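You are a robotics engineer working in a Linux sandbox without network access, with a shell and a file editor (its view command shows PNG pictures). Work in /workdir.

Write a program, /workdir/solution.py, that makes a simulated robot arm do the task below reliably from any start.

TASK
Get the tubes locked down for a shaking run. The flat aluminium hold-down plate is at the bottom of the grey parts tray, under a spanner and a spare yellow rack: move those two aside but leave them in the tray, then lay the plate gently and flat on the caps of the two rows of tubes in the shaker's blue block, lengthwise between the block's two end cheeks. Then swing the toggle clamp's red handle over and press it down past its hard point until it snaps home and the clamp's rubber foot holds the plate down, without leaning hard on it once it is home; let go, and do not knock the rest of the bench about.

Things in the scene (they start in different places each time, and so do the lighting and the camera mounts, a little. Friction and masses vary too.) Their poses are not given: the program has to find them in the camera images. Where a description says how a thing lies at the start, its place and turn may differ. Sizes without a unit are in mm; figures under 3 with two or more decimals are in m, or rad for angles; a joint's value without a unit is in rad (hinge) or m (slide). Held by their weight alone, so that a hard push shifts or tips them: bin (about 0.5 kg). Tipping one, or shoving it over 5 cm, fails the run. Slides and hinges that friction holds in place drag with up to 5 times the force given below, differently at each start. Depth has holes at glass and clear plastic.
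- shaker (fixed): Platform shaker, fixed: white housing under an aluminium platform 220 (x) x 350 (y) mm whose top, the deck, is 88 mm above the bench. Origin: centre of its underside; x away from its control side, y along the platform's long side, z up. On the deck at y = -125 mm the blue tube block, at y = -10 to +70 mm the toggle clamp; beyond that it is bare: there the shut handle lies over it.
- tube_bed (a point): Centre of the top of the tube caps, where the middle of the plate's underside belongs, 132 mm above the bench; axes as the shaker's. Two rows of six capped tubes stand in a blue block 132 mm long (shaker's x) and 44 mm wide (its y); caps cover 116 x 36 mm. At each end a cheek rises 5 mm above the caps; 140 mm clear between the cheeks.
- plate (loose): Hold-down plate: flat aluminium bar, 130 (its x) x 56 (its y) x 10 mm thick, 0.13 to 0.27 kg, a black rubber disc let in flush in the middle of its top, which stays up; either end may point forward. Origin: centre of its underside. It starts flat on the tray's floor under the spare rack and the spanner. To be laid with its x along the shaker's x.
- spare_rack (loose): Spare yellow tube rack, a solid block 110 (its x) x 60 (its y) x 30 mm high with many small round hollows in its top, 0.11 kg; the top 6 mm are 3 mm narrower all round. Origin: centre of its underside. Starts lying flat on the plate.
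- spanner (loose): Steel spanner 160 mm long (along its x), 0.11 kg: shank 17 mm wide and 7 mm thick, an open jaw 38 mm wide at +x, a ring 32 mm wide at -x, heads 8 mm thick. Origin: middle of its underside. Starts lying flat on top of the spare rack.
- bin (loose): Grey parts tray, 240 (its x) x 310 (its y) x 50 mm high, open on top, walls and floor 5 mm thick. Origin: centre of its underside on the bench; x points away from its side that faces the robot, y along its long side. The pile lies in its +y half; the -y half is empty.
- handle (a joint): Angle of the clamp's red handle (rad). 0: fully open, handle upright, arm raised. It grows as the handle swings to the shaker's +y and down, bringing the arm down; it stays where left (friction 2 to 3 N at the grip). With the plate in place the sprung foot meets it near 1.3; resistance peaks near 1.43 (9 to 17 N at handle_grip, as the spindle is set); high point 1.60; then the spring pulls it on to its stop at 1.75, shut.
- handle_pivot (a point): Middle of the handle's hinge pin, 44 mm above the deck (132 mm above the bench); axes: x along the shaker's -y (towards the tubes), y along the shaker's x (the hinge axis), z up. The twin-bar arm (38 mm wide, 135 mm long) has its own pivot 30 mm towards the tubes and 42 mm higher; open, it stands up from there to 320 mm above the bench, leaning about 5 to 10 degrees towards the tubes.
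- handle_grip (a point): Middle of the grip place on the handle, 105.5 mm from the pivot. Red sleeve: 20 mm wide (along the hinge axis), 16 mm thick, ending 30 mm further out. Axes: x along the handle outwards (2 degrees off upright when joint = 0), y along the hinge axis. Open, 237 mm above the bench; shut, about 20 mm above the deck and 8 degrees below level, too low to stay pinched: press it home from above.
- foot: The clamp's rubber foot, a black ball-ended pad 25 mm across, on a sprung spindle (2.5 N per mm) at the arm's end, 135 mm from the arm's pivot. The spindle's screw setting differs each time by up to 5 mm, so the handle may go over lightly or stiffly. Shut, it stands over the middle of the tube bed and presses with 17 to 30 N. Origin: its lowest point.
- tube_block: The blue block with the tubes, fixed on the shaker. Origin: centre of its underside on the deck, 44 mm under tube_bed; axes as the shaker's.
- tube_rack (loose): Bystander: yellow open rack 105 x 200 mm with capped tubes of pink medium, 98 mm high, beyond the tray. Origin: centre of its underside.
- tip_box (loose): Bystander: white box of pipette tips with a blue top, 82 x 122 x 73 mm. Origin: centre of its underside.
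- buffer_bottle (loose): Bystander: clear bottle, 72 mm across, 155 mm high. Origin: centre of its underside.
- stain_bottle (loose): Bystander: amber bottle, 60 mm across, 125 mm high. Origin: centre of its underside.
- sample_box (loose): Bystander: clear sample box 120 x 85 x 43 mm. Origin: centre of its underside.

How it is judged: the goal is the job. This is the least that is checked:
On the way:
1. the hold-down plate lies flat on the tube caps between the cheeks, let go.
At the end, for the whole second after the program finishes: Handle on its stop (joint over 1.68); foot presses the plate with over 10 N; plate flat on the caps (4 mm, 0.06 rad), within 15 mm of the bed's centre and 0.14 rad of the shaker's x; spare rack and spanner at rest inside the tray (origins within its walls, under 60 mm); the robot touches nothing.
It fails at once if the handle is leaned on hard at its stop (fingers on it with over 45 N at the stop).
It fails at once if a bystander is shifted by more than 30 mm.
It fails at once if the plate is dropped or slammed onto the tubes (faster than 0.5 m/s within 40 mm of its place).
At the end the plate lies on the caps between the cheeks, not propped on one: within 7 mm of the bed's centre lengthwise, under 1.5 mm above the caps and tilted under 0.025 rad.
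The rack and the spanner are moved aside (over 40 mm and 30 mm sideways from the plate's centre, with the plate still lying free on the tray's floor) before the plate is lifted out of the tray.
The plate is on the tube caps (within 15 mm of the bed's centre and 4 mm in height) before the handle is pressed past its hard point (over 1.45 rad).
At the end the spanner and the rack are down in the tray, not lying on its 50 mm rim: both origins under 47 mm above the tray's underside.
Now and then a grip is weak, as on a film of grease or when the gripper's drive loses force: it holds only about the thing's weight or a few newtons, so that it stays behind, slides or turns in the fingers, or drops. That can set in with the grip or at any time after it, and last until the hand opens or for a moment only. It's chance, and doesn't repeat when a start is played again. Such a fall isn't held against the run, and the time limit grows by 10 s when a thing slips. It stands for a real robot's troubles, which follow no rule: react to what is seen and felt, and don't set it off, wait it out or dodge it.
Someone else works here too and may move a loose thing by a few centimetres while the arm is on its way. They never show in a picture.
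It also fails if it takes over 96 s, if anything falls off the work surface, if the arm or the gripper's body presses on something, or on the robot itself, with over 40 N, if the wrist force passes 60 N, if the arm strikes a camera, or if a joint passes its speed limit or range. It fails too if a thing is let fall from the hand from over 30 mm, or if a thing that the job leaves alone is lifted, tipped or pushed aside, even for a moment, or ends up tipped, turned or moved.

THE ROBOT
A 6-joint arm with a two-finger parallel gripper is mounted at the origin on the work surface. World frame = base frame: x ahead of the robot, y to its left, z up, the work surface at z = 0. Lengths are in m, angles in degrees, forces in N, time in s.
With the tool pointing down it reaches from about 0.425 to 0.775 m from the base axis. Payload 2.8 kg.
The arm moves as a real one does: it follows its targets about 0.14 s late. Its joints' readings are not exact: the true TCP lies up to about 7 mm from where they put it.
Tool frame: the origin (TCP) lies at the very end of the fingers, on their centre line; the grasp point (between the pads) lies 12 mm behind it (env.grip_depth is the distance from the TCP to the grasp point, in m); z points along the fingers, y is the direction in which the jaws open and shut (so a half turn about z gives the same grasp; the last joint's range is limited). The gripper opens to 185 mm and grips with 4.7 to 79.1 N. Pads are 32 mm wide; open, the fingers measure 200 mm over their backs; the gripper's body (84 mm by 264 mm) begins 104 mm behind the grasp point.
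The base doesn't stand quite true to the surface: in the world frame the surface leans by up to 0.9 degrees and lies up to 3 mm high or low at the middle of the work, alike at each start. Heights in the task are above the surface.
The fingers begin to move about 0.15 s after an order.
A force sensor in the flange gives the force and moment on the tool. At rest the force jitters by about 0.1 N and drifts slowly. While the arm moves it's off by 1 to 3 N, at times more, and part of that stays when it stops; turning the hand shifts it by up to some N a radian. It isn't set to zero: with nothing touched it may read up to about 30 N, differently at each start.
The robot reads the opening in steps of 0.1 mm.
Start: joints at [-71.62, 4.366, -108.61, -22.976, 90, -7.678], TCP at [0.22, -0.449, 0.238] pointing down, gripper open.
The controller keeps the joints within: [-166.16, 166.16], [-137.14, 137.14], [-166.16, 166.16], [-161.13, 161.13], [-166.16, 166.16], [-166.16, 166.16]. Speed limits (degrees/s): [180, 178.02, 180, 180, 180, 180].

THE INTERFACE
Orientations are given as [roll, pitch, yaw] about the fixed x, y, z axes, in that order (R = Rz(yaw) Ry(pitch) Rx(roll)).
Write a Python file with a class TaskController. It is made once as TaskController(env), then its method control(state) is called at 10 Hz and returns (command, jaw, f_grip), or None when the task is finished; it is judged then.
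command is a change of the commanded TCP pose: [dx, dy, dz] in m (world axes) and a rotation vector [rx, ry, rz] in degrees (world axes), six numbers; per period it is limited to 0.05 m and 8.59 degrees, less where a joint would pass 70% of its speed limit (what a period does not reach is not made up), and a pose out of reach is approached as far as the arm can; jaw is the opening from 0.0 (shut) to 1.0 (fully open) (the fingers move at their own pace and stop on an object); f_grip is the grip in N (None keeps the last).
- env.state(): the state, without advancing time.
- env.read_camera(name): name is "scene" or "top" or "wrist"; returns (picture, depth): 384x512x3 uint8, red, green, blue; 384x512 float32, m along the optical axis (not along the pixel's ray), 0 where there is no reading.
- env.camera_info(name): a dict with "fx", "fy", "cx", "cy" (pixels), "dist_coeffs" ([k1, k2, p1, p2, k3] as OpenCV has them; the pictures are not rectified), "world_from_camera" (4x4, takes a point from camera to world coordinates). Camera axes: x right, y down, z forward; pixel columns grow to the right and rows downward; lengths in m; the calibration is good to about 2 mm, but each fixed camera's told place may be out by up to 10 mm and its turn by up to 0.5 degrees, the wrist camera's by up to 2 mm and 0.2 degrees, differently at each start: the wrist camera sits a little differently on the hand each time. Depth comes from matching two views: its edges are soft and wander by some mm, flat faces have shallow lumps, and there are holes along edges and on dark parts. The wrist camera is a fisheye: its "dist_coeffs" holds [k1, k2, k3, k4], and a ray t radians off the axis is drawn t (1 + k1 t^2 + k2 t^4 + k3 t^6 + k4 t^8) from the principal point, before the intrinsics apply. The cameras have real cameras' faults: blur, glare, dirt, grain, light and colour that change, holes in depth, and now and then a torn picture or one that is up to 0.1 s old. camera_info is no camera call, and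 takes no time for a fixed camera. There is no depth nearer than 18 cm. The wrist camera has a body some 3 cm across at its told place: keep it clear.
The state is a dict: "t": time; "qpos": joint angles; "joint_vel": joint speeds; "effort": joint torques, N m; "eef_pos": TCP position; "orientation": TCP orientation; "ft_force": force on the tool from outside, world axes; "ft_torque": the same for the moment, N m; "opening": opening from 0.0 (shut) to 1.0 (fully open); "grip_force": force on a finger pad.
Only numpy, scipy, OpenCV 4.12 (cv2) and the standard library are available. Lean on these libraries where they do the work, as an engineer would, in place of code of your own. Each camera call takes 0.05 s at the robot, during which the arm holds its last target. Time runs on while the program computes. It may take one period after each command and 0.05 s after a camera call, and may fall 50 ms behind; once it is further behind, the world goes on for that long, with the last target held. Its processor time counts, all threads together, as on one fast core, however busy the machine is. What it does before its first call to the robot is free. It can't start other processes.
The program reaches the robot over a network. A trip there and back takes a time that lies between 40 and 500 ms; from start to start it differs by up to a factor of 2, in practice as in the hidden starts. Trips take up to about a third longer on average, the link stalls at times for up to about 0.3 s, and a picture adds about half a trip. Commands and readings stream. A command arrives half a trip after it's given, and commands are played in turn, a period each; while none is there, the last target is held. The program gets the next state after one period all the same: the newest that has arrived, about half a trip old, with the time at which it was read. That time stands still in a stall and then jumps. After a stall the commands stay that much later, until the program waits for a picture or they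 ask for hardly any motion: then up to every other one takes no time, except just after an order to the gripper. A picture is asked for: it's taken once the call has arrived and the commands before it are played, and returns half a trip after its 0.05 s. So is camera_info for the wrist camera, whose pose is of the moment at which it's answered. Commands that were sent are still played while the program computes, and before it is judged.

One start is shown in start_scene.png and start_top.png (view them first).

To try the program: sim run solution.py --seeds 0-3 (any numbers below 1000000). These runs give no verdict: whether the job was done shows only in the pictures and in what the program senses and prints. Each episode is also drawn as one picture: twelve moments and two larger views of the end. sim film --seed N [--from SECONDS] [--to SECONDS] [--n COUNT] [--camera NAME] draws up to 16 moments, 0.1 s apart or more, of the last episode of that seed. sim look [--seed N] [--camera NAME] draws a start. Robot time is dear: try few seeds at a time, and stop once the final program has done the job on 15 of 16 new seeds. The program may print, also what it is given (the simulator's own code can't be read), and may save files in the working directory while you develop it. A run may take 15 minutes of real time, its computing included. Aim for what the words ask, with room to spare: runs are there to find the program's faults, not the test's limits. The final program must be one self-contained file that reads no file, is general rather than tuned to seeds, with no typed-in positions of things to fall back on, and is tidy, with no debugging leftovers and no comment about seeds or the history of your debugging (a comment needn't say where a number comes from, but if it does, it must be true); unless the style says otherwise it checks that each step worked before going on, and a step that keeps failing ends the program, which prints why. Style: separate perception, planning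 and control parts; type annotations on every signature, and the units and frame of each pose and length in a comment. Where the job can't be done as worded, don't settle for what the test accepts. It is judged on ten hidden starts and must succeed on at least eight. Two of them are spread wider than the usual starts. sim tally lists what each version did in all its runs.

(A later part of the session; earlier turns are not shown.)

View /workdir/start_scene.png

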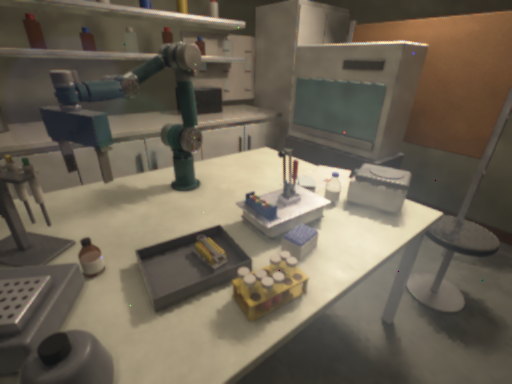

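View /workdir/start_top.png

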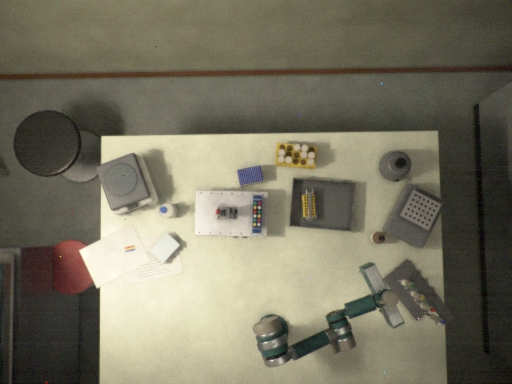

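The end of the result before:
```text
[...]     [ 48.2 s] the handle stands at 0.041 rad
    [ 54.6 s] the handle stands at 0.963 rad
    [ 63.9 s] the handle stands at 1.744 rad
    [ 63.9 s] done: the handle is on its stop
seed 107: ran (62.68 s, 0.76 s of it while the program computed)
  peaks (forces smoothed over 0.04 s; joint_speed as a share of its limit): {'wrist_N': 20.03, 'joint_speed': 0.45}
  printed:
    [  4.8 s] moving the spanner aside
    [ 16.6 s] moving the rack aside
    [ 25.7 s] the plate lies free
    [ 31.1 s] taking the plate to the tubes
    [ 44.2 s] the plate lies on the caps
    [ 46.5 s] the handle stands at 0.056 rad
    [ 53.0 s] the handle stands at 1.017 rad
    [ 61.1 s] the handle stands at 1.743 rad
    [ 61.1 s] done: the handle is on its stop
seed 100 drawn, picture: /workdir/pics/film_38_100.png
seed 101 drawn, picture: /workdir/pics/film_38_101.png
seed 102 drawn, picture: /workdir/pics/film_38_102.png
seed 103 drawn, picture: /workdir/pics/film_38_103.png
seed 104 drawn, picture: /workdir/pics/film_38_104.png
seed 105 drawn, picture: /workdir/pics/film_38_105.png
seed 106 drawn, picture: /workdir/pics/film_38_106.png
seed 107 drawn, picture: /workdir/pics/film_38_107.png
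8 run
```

```bash
cd /workdir && md5sum solution.py && sim run solution.py --seeds 108-115 2>&1 | tail -120
```

```bash
cd /workdir && wc -l solution.py && sed -n 1,480p solution.py
```

```text
465f9eddccdd9ff2ce7b1cbc15ec5832  solution.py
seed 108: ran (69.01 s, 0.8 s of it while the program computed)
  peaks (forces smoothed over 0.04 s; joint_speed as a share of its limit): {'wrist_N': 19.53, 'joint_speed': 0.45}
  printed:
    [  4.5 s] moving the spanner aside
    [  8.7 s] the spanner slipped out of the fingers
    [ 11.6 s] moving the spanner aside
    [ 24.3 s] moving the rack aside
    [ 33.1 s] the plate lies free
    [ 37.9 s] taking the plate to the tubes
    [ 50.1 s] the plate lies on the caps
    [ 52.4 s] the handle stands at 0.035 rad
    [ 59.3 s] the handle stands at 0.966 rad
    [ 67.5 s] the handle stands at 1.744 rad
    [ 67.5 s] done: the handle is on its stop
seed 109: ran (62.59 s, 0.68 s of it while the program computed)
  peaks (forces smoothed over 0.04 s; joint_speed as a share of its limit): {'wrist_N': 17.86, 'joint_speed': 0.44}
  printed:
    [  4.9 s] moving the spanner aside
    [ 17.8 s] moving the rack aside
    [ 26.6 s] the plate lies free
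    [ 31.3 s] taking the plate to the tubes
    [ 44.1 s] the plate lies on the caps
    [ 46.4 s] the handle stands at 0.078 rad
    [ 52.8 s] the handle stands at 0.974 rad
    [ 61.0 s] the handle stands at 1.741 rad
    [ 61.0 s] done: the handle is on its stop
seed 110: ran (65.49 s, 0.65 s of it while the program computed)
  peaks (forces smoothed over 0.04 s; joint_speed as a share of its limit): {'wrist_N': 19.17, 'joint_speed': 0.45}
  printed:
    [  4.4 s] moving the spanner aside
    [ 17.2 s] moving the rack aside
    [ 26.3 s] the plate lies free
    [ 33.1 s] taking the plate to the tubes
    [ 46.0 s] the plate lies on the caps
    [ 48.3 s] the handle stands at 0.133 rad
    [ 55.2 s] the handle stands at 0.961 rad
    [ 63.9 s] the handle stands at 1.739 rad
    [ 63.9 s] done: the handle is on its stop
seed 111: ran (64.02 s, 0.74 s of it while the program computed)
  peaks (forces smoothed over 0.04 s; joint_speed as a share of its limit): {'wrist_N': 21.45, 'joint_speed': 0.46}
  printed:
    [  4.8 s] moving the spanner aside
    [ 16.9 s] moving the rack aside
    [ 26.9 s] the plate lies free
    [ 32.0 s] taking the plate to the tubes
    [ 44.9 s] the plate lies on the caps
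    [ 47.4 s] the handle stands at 0.138 rad
    [ 53.9 s] the handle stands at 0.977 rad
    [ 62.4 s] the handle stands at 1.742 rad
    [ 62.4 s] done: the handle is on its stop
seed 112: ran (70.81 s, 0.77 s of it while the program computed)
  peaks (forces smoothed over 0.04 s; joint_speed as a share of its limit): {'wrist_N': 18.77, 'joint_speed': 0.47}
  printed:
    [  4.3 s] moving the spanner aside
    [  9.0 s] the spanner slipped out of the fingers
    [ 13.1 s] moving the spanner aside
    [ 24.3 s] moving the rack aside
    [ 34.0 s] the plate lies free
    [ 39.4 s] taking the plate to the tubes
    [ 52.2 s] the plate lies on the caps
    [ 54.5 s] the handle stands at 0.040 rad
    [ 61.0 s] the handle stands at 0.982 rad
    [ 69.2 s] the handle stands at 1.744 rad
    [ 69.2 s] done: the handle is on its stop
seed 113: ran (59.42 s, 0.63 s of it while the program computed)
  peaks (forces smoothed over 0.04 s; joint_speed as a share of its limit): {'wrist_N': 30.28, 'joint_speed': 0.46}
  printed:
    [  4.1 s] moving the spanner aside
    [ 15.7 s] moving the rack aside
    [ 24.2 s] the plate lies free
    [ 28.8 s] taking the plate to the tubes
    [ 41.3 s] the plate lies on the caps
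    [ 43.6 s] the handle stands at 0.128 rad
    [ 50.0 s] the handle stands at 0.990 rad
    [ 57.9 s] the handle stands at 1.742 rad
    [ 57.9 s] done: the handle is on its stop
seed 114: ran (69.48 s, 0.66 s of it while the program computed)
  peaks (forces smoothed over 0.04 s; joint_speed as a share of its limit): {'wrist_N': 19.1, 'joint_speed': 0.47}
  printed:
    [  4.2 s] moving the spanner aside
    [ 16.7 s] moving the rack aside
    [ 25.6 s] the plate lies free
    [ 30.6 s] taking the plate to the tubes
    [ 36.3 s] the plate does not sit well in the fingers
    [ 36.4 s] the plate slipped out of the fingers
    [ 38.5 s] taking the plate to the tubes
    [ 50.7 s] the plate lies on the caps
    [ 52.9 s] the handle stands at 0.084 rad
    [ 60.2 s] the handle stands at 1.005 rad
    [ 67.9 s] the handle stands at 1.746 rad
    [ 67.9 s] done: the handle is on its stop
seed 115: ran (63.22 s, 0.69 s of it while the program computed)
  peaks (forces smoothed over 0.04 s; joint_speed as a share of its limit): {'wrist_N': 21.7, 'joint_speed': 0.45}
  printed:
    [  4.9 s] moving the spanner aside
    [ 16.9 s] moving the rack aside
    [ 26.4 s] the plate lies free
    [ 31.6 s] taking the plate to the tubes
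    [ 44.3 s] the plate lies on the caps
    [ 46.7 s] the handle stands at 0.043 rad
    [ 54.0 s] the handle stands at 1.015 rad
    [ 61.6 s] the handle stands at 1.743 rad
    [ 61.6 s] done: the handle is on its stop
seed 108 drawn, picture: /workdir/pics/film_46_108.png
seed 109 drawn, picture: /workdir/pics/film_46_109.png
seed 110 drawn, picture: /workdir/pics/film_46_110.png
seed 111 drawn, picture: /workdir/pics/film_46_111.png
seed 112 drawn, picture: /workdir/pics/film_46_112.png
seed 113 drawn, picture: /workdir/pics/film_46_113.png
seed 114 drawn, picture: /workdir/pics/film_46_114.png
seed 115 drawn, picture: /workdir/pics/film_46_115.png
8 run
```

```text
1372 solution.py
"""Uncover the hold-down plate, lay it on the shaker's tubes and shut the toggle clamp.

Conventions
  Lengths are in m, angles in rad, forces in N and times in s, unless a comment says otherwise.
  A Pose is a 4x4 matrix that takes points from a thing's frame to the world (robot base) frame.
  tray frame:   centre of the tray's underside, x and y along its short and long side, z up.
  shaker frame: centre of the shaker's underside, y from the tubes towards the clamp, z up.
  part frame:   centre of the TOP face of the spanner, rack or plate, x lengthwise, z up.
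  tool frame:   origin at the fingertips, z along the fingers, y the way the jaws move.

The plate is held by its two ends, with the fingertips just above the cheeks: held across its
width, the gripper's long body would strike the raised clamp arm.
"""
from __future__ import annotations

from dataclasses import dataclass
from typing import Any, Callable, Generator, Iterable, Optional, Sequence

import cv2
import numpy as np
from scipy import fft
from scipy.spatial.transform import Rotation

Array = np.ndarray
Pose = np.ndarray
State = dict[str, Any]
Command = tuple[Array, float, float]  # TCP step (m and degrees, world), jaw 0..1, grip force
Steps = Generator[Command, None, Any]

cv2.setNumThreads(1)

# ======================================================================================
# Dimensions (m, each in its own thing's frame)
# ======================================================================================

PERIOD = 0.1
MAX_OPENING = 0.185
PAD_HALF_WIDTH = 0.016
FINGER_THICKNESS = 0.012
FINGER_LENGTH = 0.116  # fingertips to the gripper's body
BODY_HALF = (0.042, 0.132)  # tool x, y
BODY_SIGHT_LINE = 0.70  # the body hides the wrist camera's rays beyond this -x / z, tool frame
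MIN_REACH, MAX_REACH = 0.425, 0.775  # from the base axis, tool pointing down

TRAY_HALF = (0.120, 0.155)
TRAY_WALL = 0.005
TRAY_FLOOR = 0.005
TRAY_RIM = 0.050

DECK_HALF = (0.110, 0.175)
DECK_Z = 0.088
BED_Y, BED_Z = -0.125, 0.132
CHEEK_X, CHEEK_RISE = 0.070, 0.005
CAP_RADIUS = 0.008
CAP_CENTRES = [(x, y) for x in np.linspace(-0.05, 0.05, 6) for y in (-0.01, 0.01)]  # from the bed's centre

PIVOT_Y, PIVOT_Z = 0.040, 0.132  # handle's hinge, shaker frame
HANDLE_LEAN = np.radians(2.0)  # at joint angle 0 the sleeve leans this far towards the tubes
HANDLE_LENGTH = 0.135
SLEEVE_OFFSET = 0.010  # the sleeve's centre line passes the hinge this far on the side it swings to
SLEEVE_WIDTH, SLEEVE_THICKNESS = 0.020, 0.016
HANDLE_STOP = 1.75
OPEN_CLAMP = ((-0.022, 0.022), (-0.058, 0.058), (DECK_Z, 0.325))  # x, y, z ranges, shaker frame


@dataclass(frozen=True)
class Part:
    """A loose thing that the robot moves; sizes along its own x, y and z."""
    name: str
    length: float
    width: float
    height: float
    grip: float  # N


SPANNER = Part("spanner", 0.160, 0.038, 0.0075, 35.0)
RACK = Part("rack", 0.110, 0.060, 0.030, 35.0)
PLATE = Part("plate", 0.130, 0.056, 0.010, 55.0)
SHANK_WIDTH = 0.017
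DISC_DIAMETER = 0.028  # the plate's rubber disc


class TaskFailed(Exception):
    """A step kept failing; the message says which and why."""


# ======================================================================================
# Geometry
# ======================================================================================

def frame(x: float = 0.0, y: float = 0.0, z: float = 0.0,
          yaw: float = 0.0, pitch: float = 0.0, roll: float = 0.0) -> Pose:
    """Pose from an offset and turns about the fixed axes, both in the parent frame."""
    pose = np.eye(4)
    pose[:3, :3] = Rotation.from_euler("xyz", [roll, pitch, yaw]).as_matrix()
    pose[:3, 3] = x, y, z
    return pose


POINT_DOWN = frame(roll=np.pi)


def to_parent(pose: Pose, points: Array) -> Array:
    """Points (..., 3) given in the pose's frame, in its parent frame."""
    return points @ pose[:3, :3].T + pose[:3, 3]


def to_local(pose: Pose, points: Array) -> Array:
    """Points (..., 3) given in the parent frame, in the pose's frame."""
    return (points - pose[:3, 3]) @ pose[:3, :3]


def relative(base: Pose, pose: Pose) -> Pose:
    """`pose` in the frame of `base`."""
    return np.linalg.inv(base) @ pose


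def yaw_of(pose: Pose) -> float:
    """Heading of the pose's x axis in its parent frame."""
    return float(np.arctan2(pose[1, 0], pose[0, 0]))


def tilt_of(pose: Pose) -> float:
    """Angle between the pose's z axis and its parent's."""
    return float(np.arccos(np.clip(pose[2, 2], -1.0, 1.0)))


def wrap(angle: float, period: float = 2 * np.pi) -> float:
    """The angle brought within half a period of zero."""
    return (angle + period / 2) % period - period / 2


def raised(pose: Pose, height: float) -> Pose:
    """The pose moved up along the world's z."""
    return frame(z=height) @ pose


def heading_of(tool: Pose) -> float:
    """A world tool pose's yaw from the line out from the base: what the last joint has to turn."""
    return wrap(yaw_of(tool) - np.arctan2(tool[1, 3], tool[0, 3]))


def separation(a: Pose, b: Pose) -> tuple[float, float]:
    """Distance and angle between two poses."""
    turn = Rotation.from_matrix(a[:3, :3].T @ b[:3, :3]).magnitude()
    return float(np.linalg.norm(a[:3, 3] - b[:3, 3])), float(turn)


def between(a: Pose, b: Pose, share: float) -> Pose:
    """The pose `share` of the shortest way from a to b."""
    turn = Rotation.from_matrix(b[:3, :3] @ a[:3, :3].T).as_rotvec()
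    pose = np.eye(4)
    pose[:3, :3] = Rotation.from_rotvec(share * turn).as_matrix() @ a[:3, :3]
    pose[:3, 3] = a[:3, 3] + share * (b[:3, 3] - a[:3, 3])
    return pose


def box_corners(half_x: float, half_y: float) -> Array:
    """Corners (4, 3) of a centred rectangle in the plane z = 0."""
    return np.array([[-1, -1, 0], [1, -1, 0], [1, 1, 0], [-1, 1, 0]]) * [half_x, half_y, 0.0]


def tool_pose(state: State) -> Pose:
    """World pose of the tool as the robot reads it."""
    roll, pitch, yaw = np.radians(state["orientation"])
    return frame(*state["eef_pos"], yaw=yaw, pitch=pitch, roll=roll)


# ======================================================================================
# Perception
# ======================================================================================

@dataclass
class View:
    """One look through a camera."""
    rgb: Array  # (rows, columns, 3) float32, 0..255
    points: Array  # (rows, columns, 3) world frame; NaN without depth and on the robot
    hidden: Array  # (rows, columns) bool: the robot's own hand


class Camera:
    """Turns a camera's pictures into world points."""

    def __init__(self, env: Any, name: str) -> None:
        self.env, self.name = env, name
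        info = env.camera_info(name)
        self.matrix = np.array([[info["fx"], 0, info["cx"]], [0, info["fy"], info["cy"]], [0, 0, 1.0]])
        self.distortion = np.asarray(info["dist_coeffs"], float)
        self.pose = np.asarray(info["world_from_camera"], float)  # world
        self.rays: Optional[Array] = None  # (rows, columns, 3) camera frame, z = 1

    def undistort(self, pixels: Array) -> Array:
        """x / z and y / z, in the camera frame, of the rays through pixels (n, 1, 2)."""
        return cv2.undistortPoints(pixels, self.matrix, self.distortion)

    def unproject(self, depth: Array) -> Array:
        """World points of a depth picture, NaN where it has no reading."""
        if self.rays is None:
            pixels = np.indices(depth.shape)[::-1].reshape(2, -1).T[:, None].astype(float)
            flat = self.undistort(np.ascontiguousarray(pixels)).reshape(*depth.shape, 2)
            self.rays = np.dstack([flat, np.ones(depth.shape)]).astype(np.float32)
        local = self.rays * np.where(depth > 0, depth, np.nan)[..., None]
        return to_parent(self.pose.astype(np.float32), local)

    def look(self) -> View:
        rgb, depth = self.env.read_camera(self.name)
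        return View(rgb.astype(np.float32), self.unproject(depth), np.zeros(depth.shape, bool))


class WristCamera(Camera):
    """The fisheye on the hand. Make it, and look through it, with the arm at rest."""

    def __init__(self, env: Any) -> None:
        super().__init__(env, "wrist")
        self.mount = relative(tool_pose(env.state()), self.pose)  # camera in the tool frame

    def undistort(self, pixels: Array) -> Array:
        return cv2.fisheye.undistortPoints(pixels, self.matrix, self.distortion)

    def project(self, points: Array) -> Array:
        """Pixels (..., 2) of points (..., 3) given in the camera frame."""
        flat = np.ascontiguousarray((points[..., :2] / points[..., 2:]).reshape(-1, 1, 2))
        pixels = cv2.fisheye.distortPoints(flat, self.matrix, self.distortion)
        return pixels.reshape(*points.shape[:-1], 2).astype(np.float32)

    def hand_mask(self, opening: float) -> Array:
        """Pixels that the gripper's body and fingers cover, with the pads `opening` (m) apart."""
        rays = self.rays @ self.mount[:3, :3].T.astype(np.float32)
        mask = (rays[..., 0] < -BODY_SIGHT_LINE * rays[..., 2]).astype(np.uint8)
        for side in (-1, 1):
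            corners = np.array([[x, side * (opening / 2 + y), z]
                                for x in (-PAD_HALF_WIDTH - 0.002, PAD_HALF_WIDTH + 0.002)
                                for y in (-0.002, FINGER_THICKNESS)
                                for z in np.linspace(-FINGER_LENGTH, 0.002, 4)])
            outline = cv2.convexHull(self.project(to_local(self.mount, corners)).round().astype(np.int32))
            cv2.fillConvexPoly(mask, outline, 1)
        return mask > 0

    def look(self) -> WristView:
        """Two pictures merged, since the holes in depth move from one to the next."""
        (rgb_a, depth_a), (rgb_b, depth_b) = (self.env.read_camera(self.name) for _ in range(2))
        state = self.env.state()
        tool = tool_pose(state)
        self.pose = tool @ self.mount
        agree = (depth_a > 0) & (np.abs(depth_a - depth_b) < 0.004)
        depth = np.where(agree, (depth_a + depth_b) / 2, np.where(depth_b > 0, depth_b, depth_a))
        points = self.unproject(depth)
        hidden = self.hand_mask(state["opening"] * MAX_OPENING)
        points[hidden] = np.nan
        rgb = (rgb_a.astype(np.float32) + rgb_b) / 2
        return WristView(rgb, points, hidden, self.pose, tool, self.matrix[0, 0], self.project)


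@dataclass
class WristView(View):
    """One look through the wrist camera."""
    camera: Pose  # world
    tool: Pose  # world
    focal: float  # pixels per rad
    project: Callable[[Array], Array]  # camera-frame points to pixels

    def sample(self, picture: Array, points: Array, blend: bool = True) -> Array:
        """A float32 picture's values in the direction of world points (m, n, 3); NaN off its edge."""
        pixels = self.project(to_local(self.camera, points))
        mode = cv2.INTER_LINEAR if blend else cv2.INTER_NEAREST
        return cv2.remap(picture, pixels, None, mode, borderValue=(np.nan,) * 3)


class Grid:
    """A raster over the xy plane of a world pose: columns run along its x, rows along its y.
    Half sizes, the cell size and the cell centres `x`, `y` are in m, in that pose's frame."""

    def __init__(self, pose: Pose, half_x: float, half_y: float, cell: float) -> None:
        self.pose, self.cell = pose, cell
        self.middle = np.array([round(half_x / cell), round(half_y / cell)])
        self.x, self.y = np.meshgrid(*(np.arange(-n, n + 1) * cell for n in self.middle))

    def world_points(self) -> Array:
        """Cell centres (rows, columns, 3) in the world frame."""
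        return to_parent(self.pose, np.dstack([self.x, self.y, np.zeros_like(self.x)]))

    def box(self, half_x: float, half_y: float, pose: Optional[Pose] = None) -> Array:
        """Mask of a rectangle centred on a world pose, or on the grid's own."""
        local = np.eye(4) if pose is None else relative(self.pose, pose)
        dx, dy, yaw = self.x - local[0, 3], self.y - local[1, 3], yaw_of(local)
        along, across = dx * np.cos(yaw) + dy * np.sin(yaw), dy * np.cos(yaw) - dx * np.sin(yaw)
        return (np.abs(along) <= half_x) & (np.abs(across) <= half_y)

    def heights(self, points: Array) -> Array:
        """Height above the grid of the highest of the world points (n, 3) in each cell, or NaN."""
        local = to_local(self.pose, points[np.isfinite(points[:, 0])])
        cells = np.round(local[:, :2] / self.cell).astype(int) + self.middle
        inside = np.all((cells >= 0) & (cells <= 2 * self.middle), axis=1)
        top = np.full(self.x.shape, -np.inf, np.float32)
        np.maximum.at(top, (cells[inside, 1], cells[inside, 0]), local[inside, 2].astype(np.float32))
        return np.where(np.isfinite(top), top, np.nan)


class Template:
    """A shape seen from above, with the border round it in which the thing must be absent.
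    `inside` tests x, y (m, the thing's frame); `radius` (m) bounds the shape; `border` is in m."""
    CELL = 0.0005

    def __init__(self, inside: Callable[[Array, Array], Array], radius: float, border: float) -> None:
        self.radius = radius + border
        grid = Grid(np.eye(4), self.radius, self.radius, self.CELL)
        shape = inside(grid.x, grid.y)
        distance = cv2.distanceTransform((~shape).astype(np.uint8), cv2.DIST_L2, 5) * self.CELL
        ring = ~shape & (distance <= border)
        self.weights = (shape / shape.sum() - ring / ring.sum()).astype(np.float32) / 2

    def match(self, grid: Grid, evidence: Array, yaws: Array) -> tuple[Pose, float]:
        """Best world pose and its score (1 is perfect) in a map of +1 (there), -1 (not) and 0."""
        scale = grid.cell / self.CELL
        fine = cv2.GaussianBlur(self.weights, (0, 0), scale / 2) * scale ** 2
        centre, half = fine.shape[0] // 2, int(self.radius / grid.cell)
        rows, cols = evidence.shape
        padded = [fft.next_fast_len(max(n + half, 2 * half + 1), real=True) for n in (rows, cols)]
        spectrum = fft.rfft2(evidence.astype(np.float32), padded)

        def best_at(yaw: float) -> tuple[float, float, float]:
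            warp = cv2.getRotationMatrix2D((centre, centre), -np.degrees(yaw), 1 / scale)
            warp[:, 2] += half - centre
            kernel = cv2.warpAffine(fine, warp, (2 * half + 1,) * 2)
            scores = fft.irfft2(spectrum * fft.rfft2(kernel[::-1, ::-1], padded), padded)
            scores = scores[half:half + rows, half:half + cols]
            _, score, _, (col, row) = cv2.minMaxLoc(scores[1:-1, 1:-1])
            dx, gain_x = parabola_peak(scores[row + 1, col:col + 3])
            dy, gain_y = parabola_peak(scores[row:row + 3, col + 1])
            x, y = (np.array([col + 1 + dx, row + 1 + dy]) - grid.middle) * grid.cell
            return score + gain_x + gain_y, x, y

        yaw, step = max(yaws, key=best_at), yaws[1] - yaws[0]
        for span in (step, step / 2):
            yaw += span * parabola_peak([best_at(yaw + k * span)[0] for k in (-1, 0, 1)])[0]
        score, x, y = best_at(yaw)
        return grid.pose @ frame(x, y, yaw=yaw), float(score)


def parabola_peak(values: Sequence[float]) -> tuple[float, float]:
    """Offset (in samples) of the peak through three samples, and its gain over the middle one."""
    slope, bend = (values[2] - values[0]) / 2, values[0] - 2 * values[1] + values[2]
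    offset = float(np.clip(-slope / bend, -1, 1)) if bend < 0 else 0.0
    return offset, slope * offset + bend * offset ** 2 / 2


def rectangle(half_x: float, half_y: float) -> Callable[[Array, Array], Array]:
    """A test of whether x, y (m) are within a centred rectangle."""
    return lambda x, y: (np.abs(x) <= half_x) & (np.abs(y) <= half_y)


def tray_walls(x: Array, y: Array) -> Array:
    """Whether x, y (m, tray frame) are on the walls."""
    return rectangle(*TRAY_HALF)(x, y) & ~rectangle(*np.subtract(TRAY_HALF, TRAY_WALL + 0.002))(x, y)


def spanner_shape(x: Array, y: Array) -> Array:
    """Whether x, y (m, part frame) are on the spanner."""
    ring = np.abs(np.hypot(x + 0.064, y) - 0.0135) <= 0.0025
    jaw = rectangle(0.015, 0.019)(x - 0.065, y) & ~rectangle(0.010, 0.0105)(x - 0.072, y)
    return rectangle(0.050, SHANK_WIDTH / 2)(x, y) | ring | jaw


def caps_and_cheeks(x: Array, y: Array) -> Array:
    """Whether x, y (m from the bed's centre, shaker axes) are on a cap or a cheek."""
    caps = np.any([np.hypot(x - cx, y - cy) <= CAP_RADIUS for cx, cy in CAP_CENTRES], axis=0)
    return caps | rectangle(0.003, 0.022)(np.abs(x) - CHEEK_X - 0.002, y)


TRAY_TEMPLATE = Template(tray_walls, 0.197, 0.012)
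DECK_TEMPLATE = Template(rectangle(*DECK_HALF), 0.207, 0.025)
CAPS_TEMPLATE = Template(caps_and_cheeks, 0.079, 0.005)
SPANNER_TEMPLATE = Template(spanner_shape, 0.083, 0.008)
RACK_TEMPLATE = Template(rectangle(RACK.length / 2 - 0.002, RACK.width / 2 - 0.002), 0.063, 0.010)
PLATE_TEMPLATE = Template(rectangle(PLATE.length / 2, PLATE.width / 2), 0.071, 0.010)


def turns(half_range: float, step: float) -> Array:
    """Evenly spaced yaws in rad from a half range and a step in degrees."""
    return np.radians(np.arange(-half_range, half_range + step / 2, step))


def points_over(view: View, pose: Pose, half_x: float, half_y: float, low: float, high: float) -> Array:
    """The view's points (n, 3) within a box in the pose's frame, in that frame."""
    local = to_local(pose.astype(np.float32), view.points.reshape(-1, 3))
    x, y, z = local.T
    return local[(np.abs(x) < half_x) & (np.abs(y) < half_y) & (z > low) & (z < high)]


def level(pose: Pose, local: Array) -> Optional[Pose]:
    """The pose laid into the dominant plane of points (n, 3) given in its frame."""
    if len(local) < 60:
        return None
    local = local[::max(1, len(local) // 4000)]
    design = np.c_[local[:, :2], np.ones(len(local))]
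    plane = np.array([0.0, 0.0, np.median(local[:, 2])])
    for tolerance in (0.006, 0.004, 0.003, 0.002, 0.002):
        near = np.abs(local[:, 2] - design @ plane) < tolerance
        if near.sum() < 30:
            return None
        plane = np.linalg.lstsq(design[near], local[near, 2], rcond=None)[0]
    return pose @ frame(z=plane[2], pitch=-np.arctan(plane[0]), roll=np.arctan(plane[1]))


def workspace(cell: float) -> tuple[Grid, Array]:
    """A grid over the bench ahead of the robot, and the mask of its part near the arm's reach."""
    grid = Grid(frame(x=(MIN_REACH + MAX_REACH) / 2), 0.38, 0.70, cell)
    distance = np.linalg.norm(grid.world_points(), axis=2)
    return grid, (distance > MIN_REACH - 0.20) & (distance < MAX_REACH + 0.15)


def spot_shaker(view: View) -> Optional[Pose]:
    """Rough world pose of the shaker, from the top camera."""
    grid, reachable = workspace(0.008)
    heights = grid.heights(view.points.reshape(-1, 3))
    heights -= np.nanmedian(heights[reachable])
    evidence = np.sign(np.nan_to_num(heights - 0.6 * DECK_Z)) * reachable
    pose, score = DECK_TEMPLATE.match(grid, evidence, turns(60, 5))
    return pose if score > 0.6 else None


def spot_tray(view: View) -> Optional[Pose]:
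    """Rough world pose of the tray, from the scene camera."""
    grid, reachable = workspace(0.006)
    heights = grid.heights(view.points.reshape(-1, 3))
    heights -= np.nanmedian(heights[reachable])
    wall = (heights > 0.022) & (heights < TRAY_RIM + 0.012)
    pose, score = TRAY_TEMPLATE.match(grid, 2.0 * wall * reachable, turns(48, 3))
    return pose if score > 0.2 else None


def find_tray(view: WristView, guess: Pose) -> Optional[Pose]:
    """World pose of the tray, within about 6 cm of a guess."""
    floor = guess @ frame(z=TRAY_FLOOR)
    floor = level(floor, points_over(view, floor, *np.subtract(TRAY_HALF, 0.03), -0.02, 0.02))
    if floor is None:
        return None
    grid = Grid(floor, *np.add(TRAY_HALF, 0.07), 0.003)
    heights = grid.heights(view.points.reshape(-1, 3))
    wall = (heights > 0.020) & (heights < TRAY_RIM + 0.003)
    floor, score = TRAY_TEMPLATE.match(grid, 2.0 * wall, turns(15, 3))
    floor = level(floor, points_over(view, floor, *np.subtract(TRAY_HALF, 0.015), -0.005, 0.005))
    return floor @ frame(z=-TRAY_FLOOR) if floor is not None and score > 0.36 else None


def yellowness(view: WristView, tray: Pose) -> Array:
    """Mask of the picture's yellow pixels, with the grey tray as the white reference."""
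    floor = Grid(tray, *np.subtract(TRAY_HALF, 0.02), 0.01)
    grey = np.nanmedian(view.sample(view.rgb, floor.world_points()), axis=(0, 1))
    balanced = cv2.blur(view.rgb, (3, 3)) / np.maximum(grey, 1.0)
    red, green, blue = np.moveaxis(balanced, 2, 0)
    return (blue < 0.72 * green) & (green > 0.6 * red) & (green < 1.25 * red) & ~view.hidden


def face_evidence(view: WristView, grid: Grid, below: float, above: float) -> Array:
    """+1 where the camera sees a face within `below` and `above` of the grid's plane, -1 where it
    sees through the plane, and 0 where something is in front of it or there is no depth."""
    height = to_local(grid.pose, view.sample(view.points, grid.world_points(), blend=False))[..., 2]
    return ((height >= -below) & (height <= above)).astype(np.float32) - (height < -below)


def find_rack(view: WristView, tray: Pose, yellow: Array) -> Optional[Pose]:
    """World pose of the rack's top face."""
    local = to_local(tray, view.points[yellow])
    local = local[rectangle(*TRAY_HALF)(local[:, 0], local[:, 1]) & (local[:, 2] < 0.09)]
    if len(local) < 150:
        return None
    centre = np.median(local, axis=0)
    top = level(tray @ frame(*centre), local - centre)
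    if top is None:
        return None
    grid = Grid(top, 0.10, 0.10, 0.002)
    evidence = face_evidence(view, grid, 0.004, 0.004)
    is_yellow = view.sample(yellow.astype(np.float32), grid.world_points()) > 0.5
    pose, score = RACK_TEMPLATE.match(grid, np.where(evidence == 0, 0.5 * is_yellow, evidence), turns(90, 6))
    return pose if score > 0.45 else None


def prominence(heights: Array, size: int) -> Array:
    """How far each cell stands above the ground left when things under `size` cells wide are taken away."""
```

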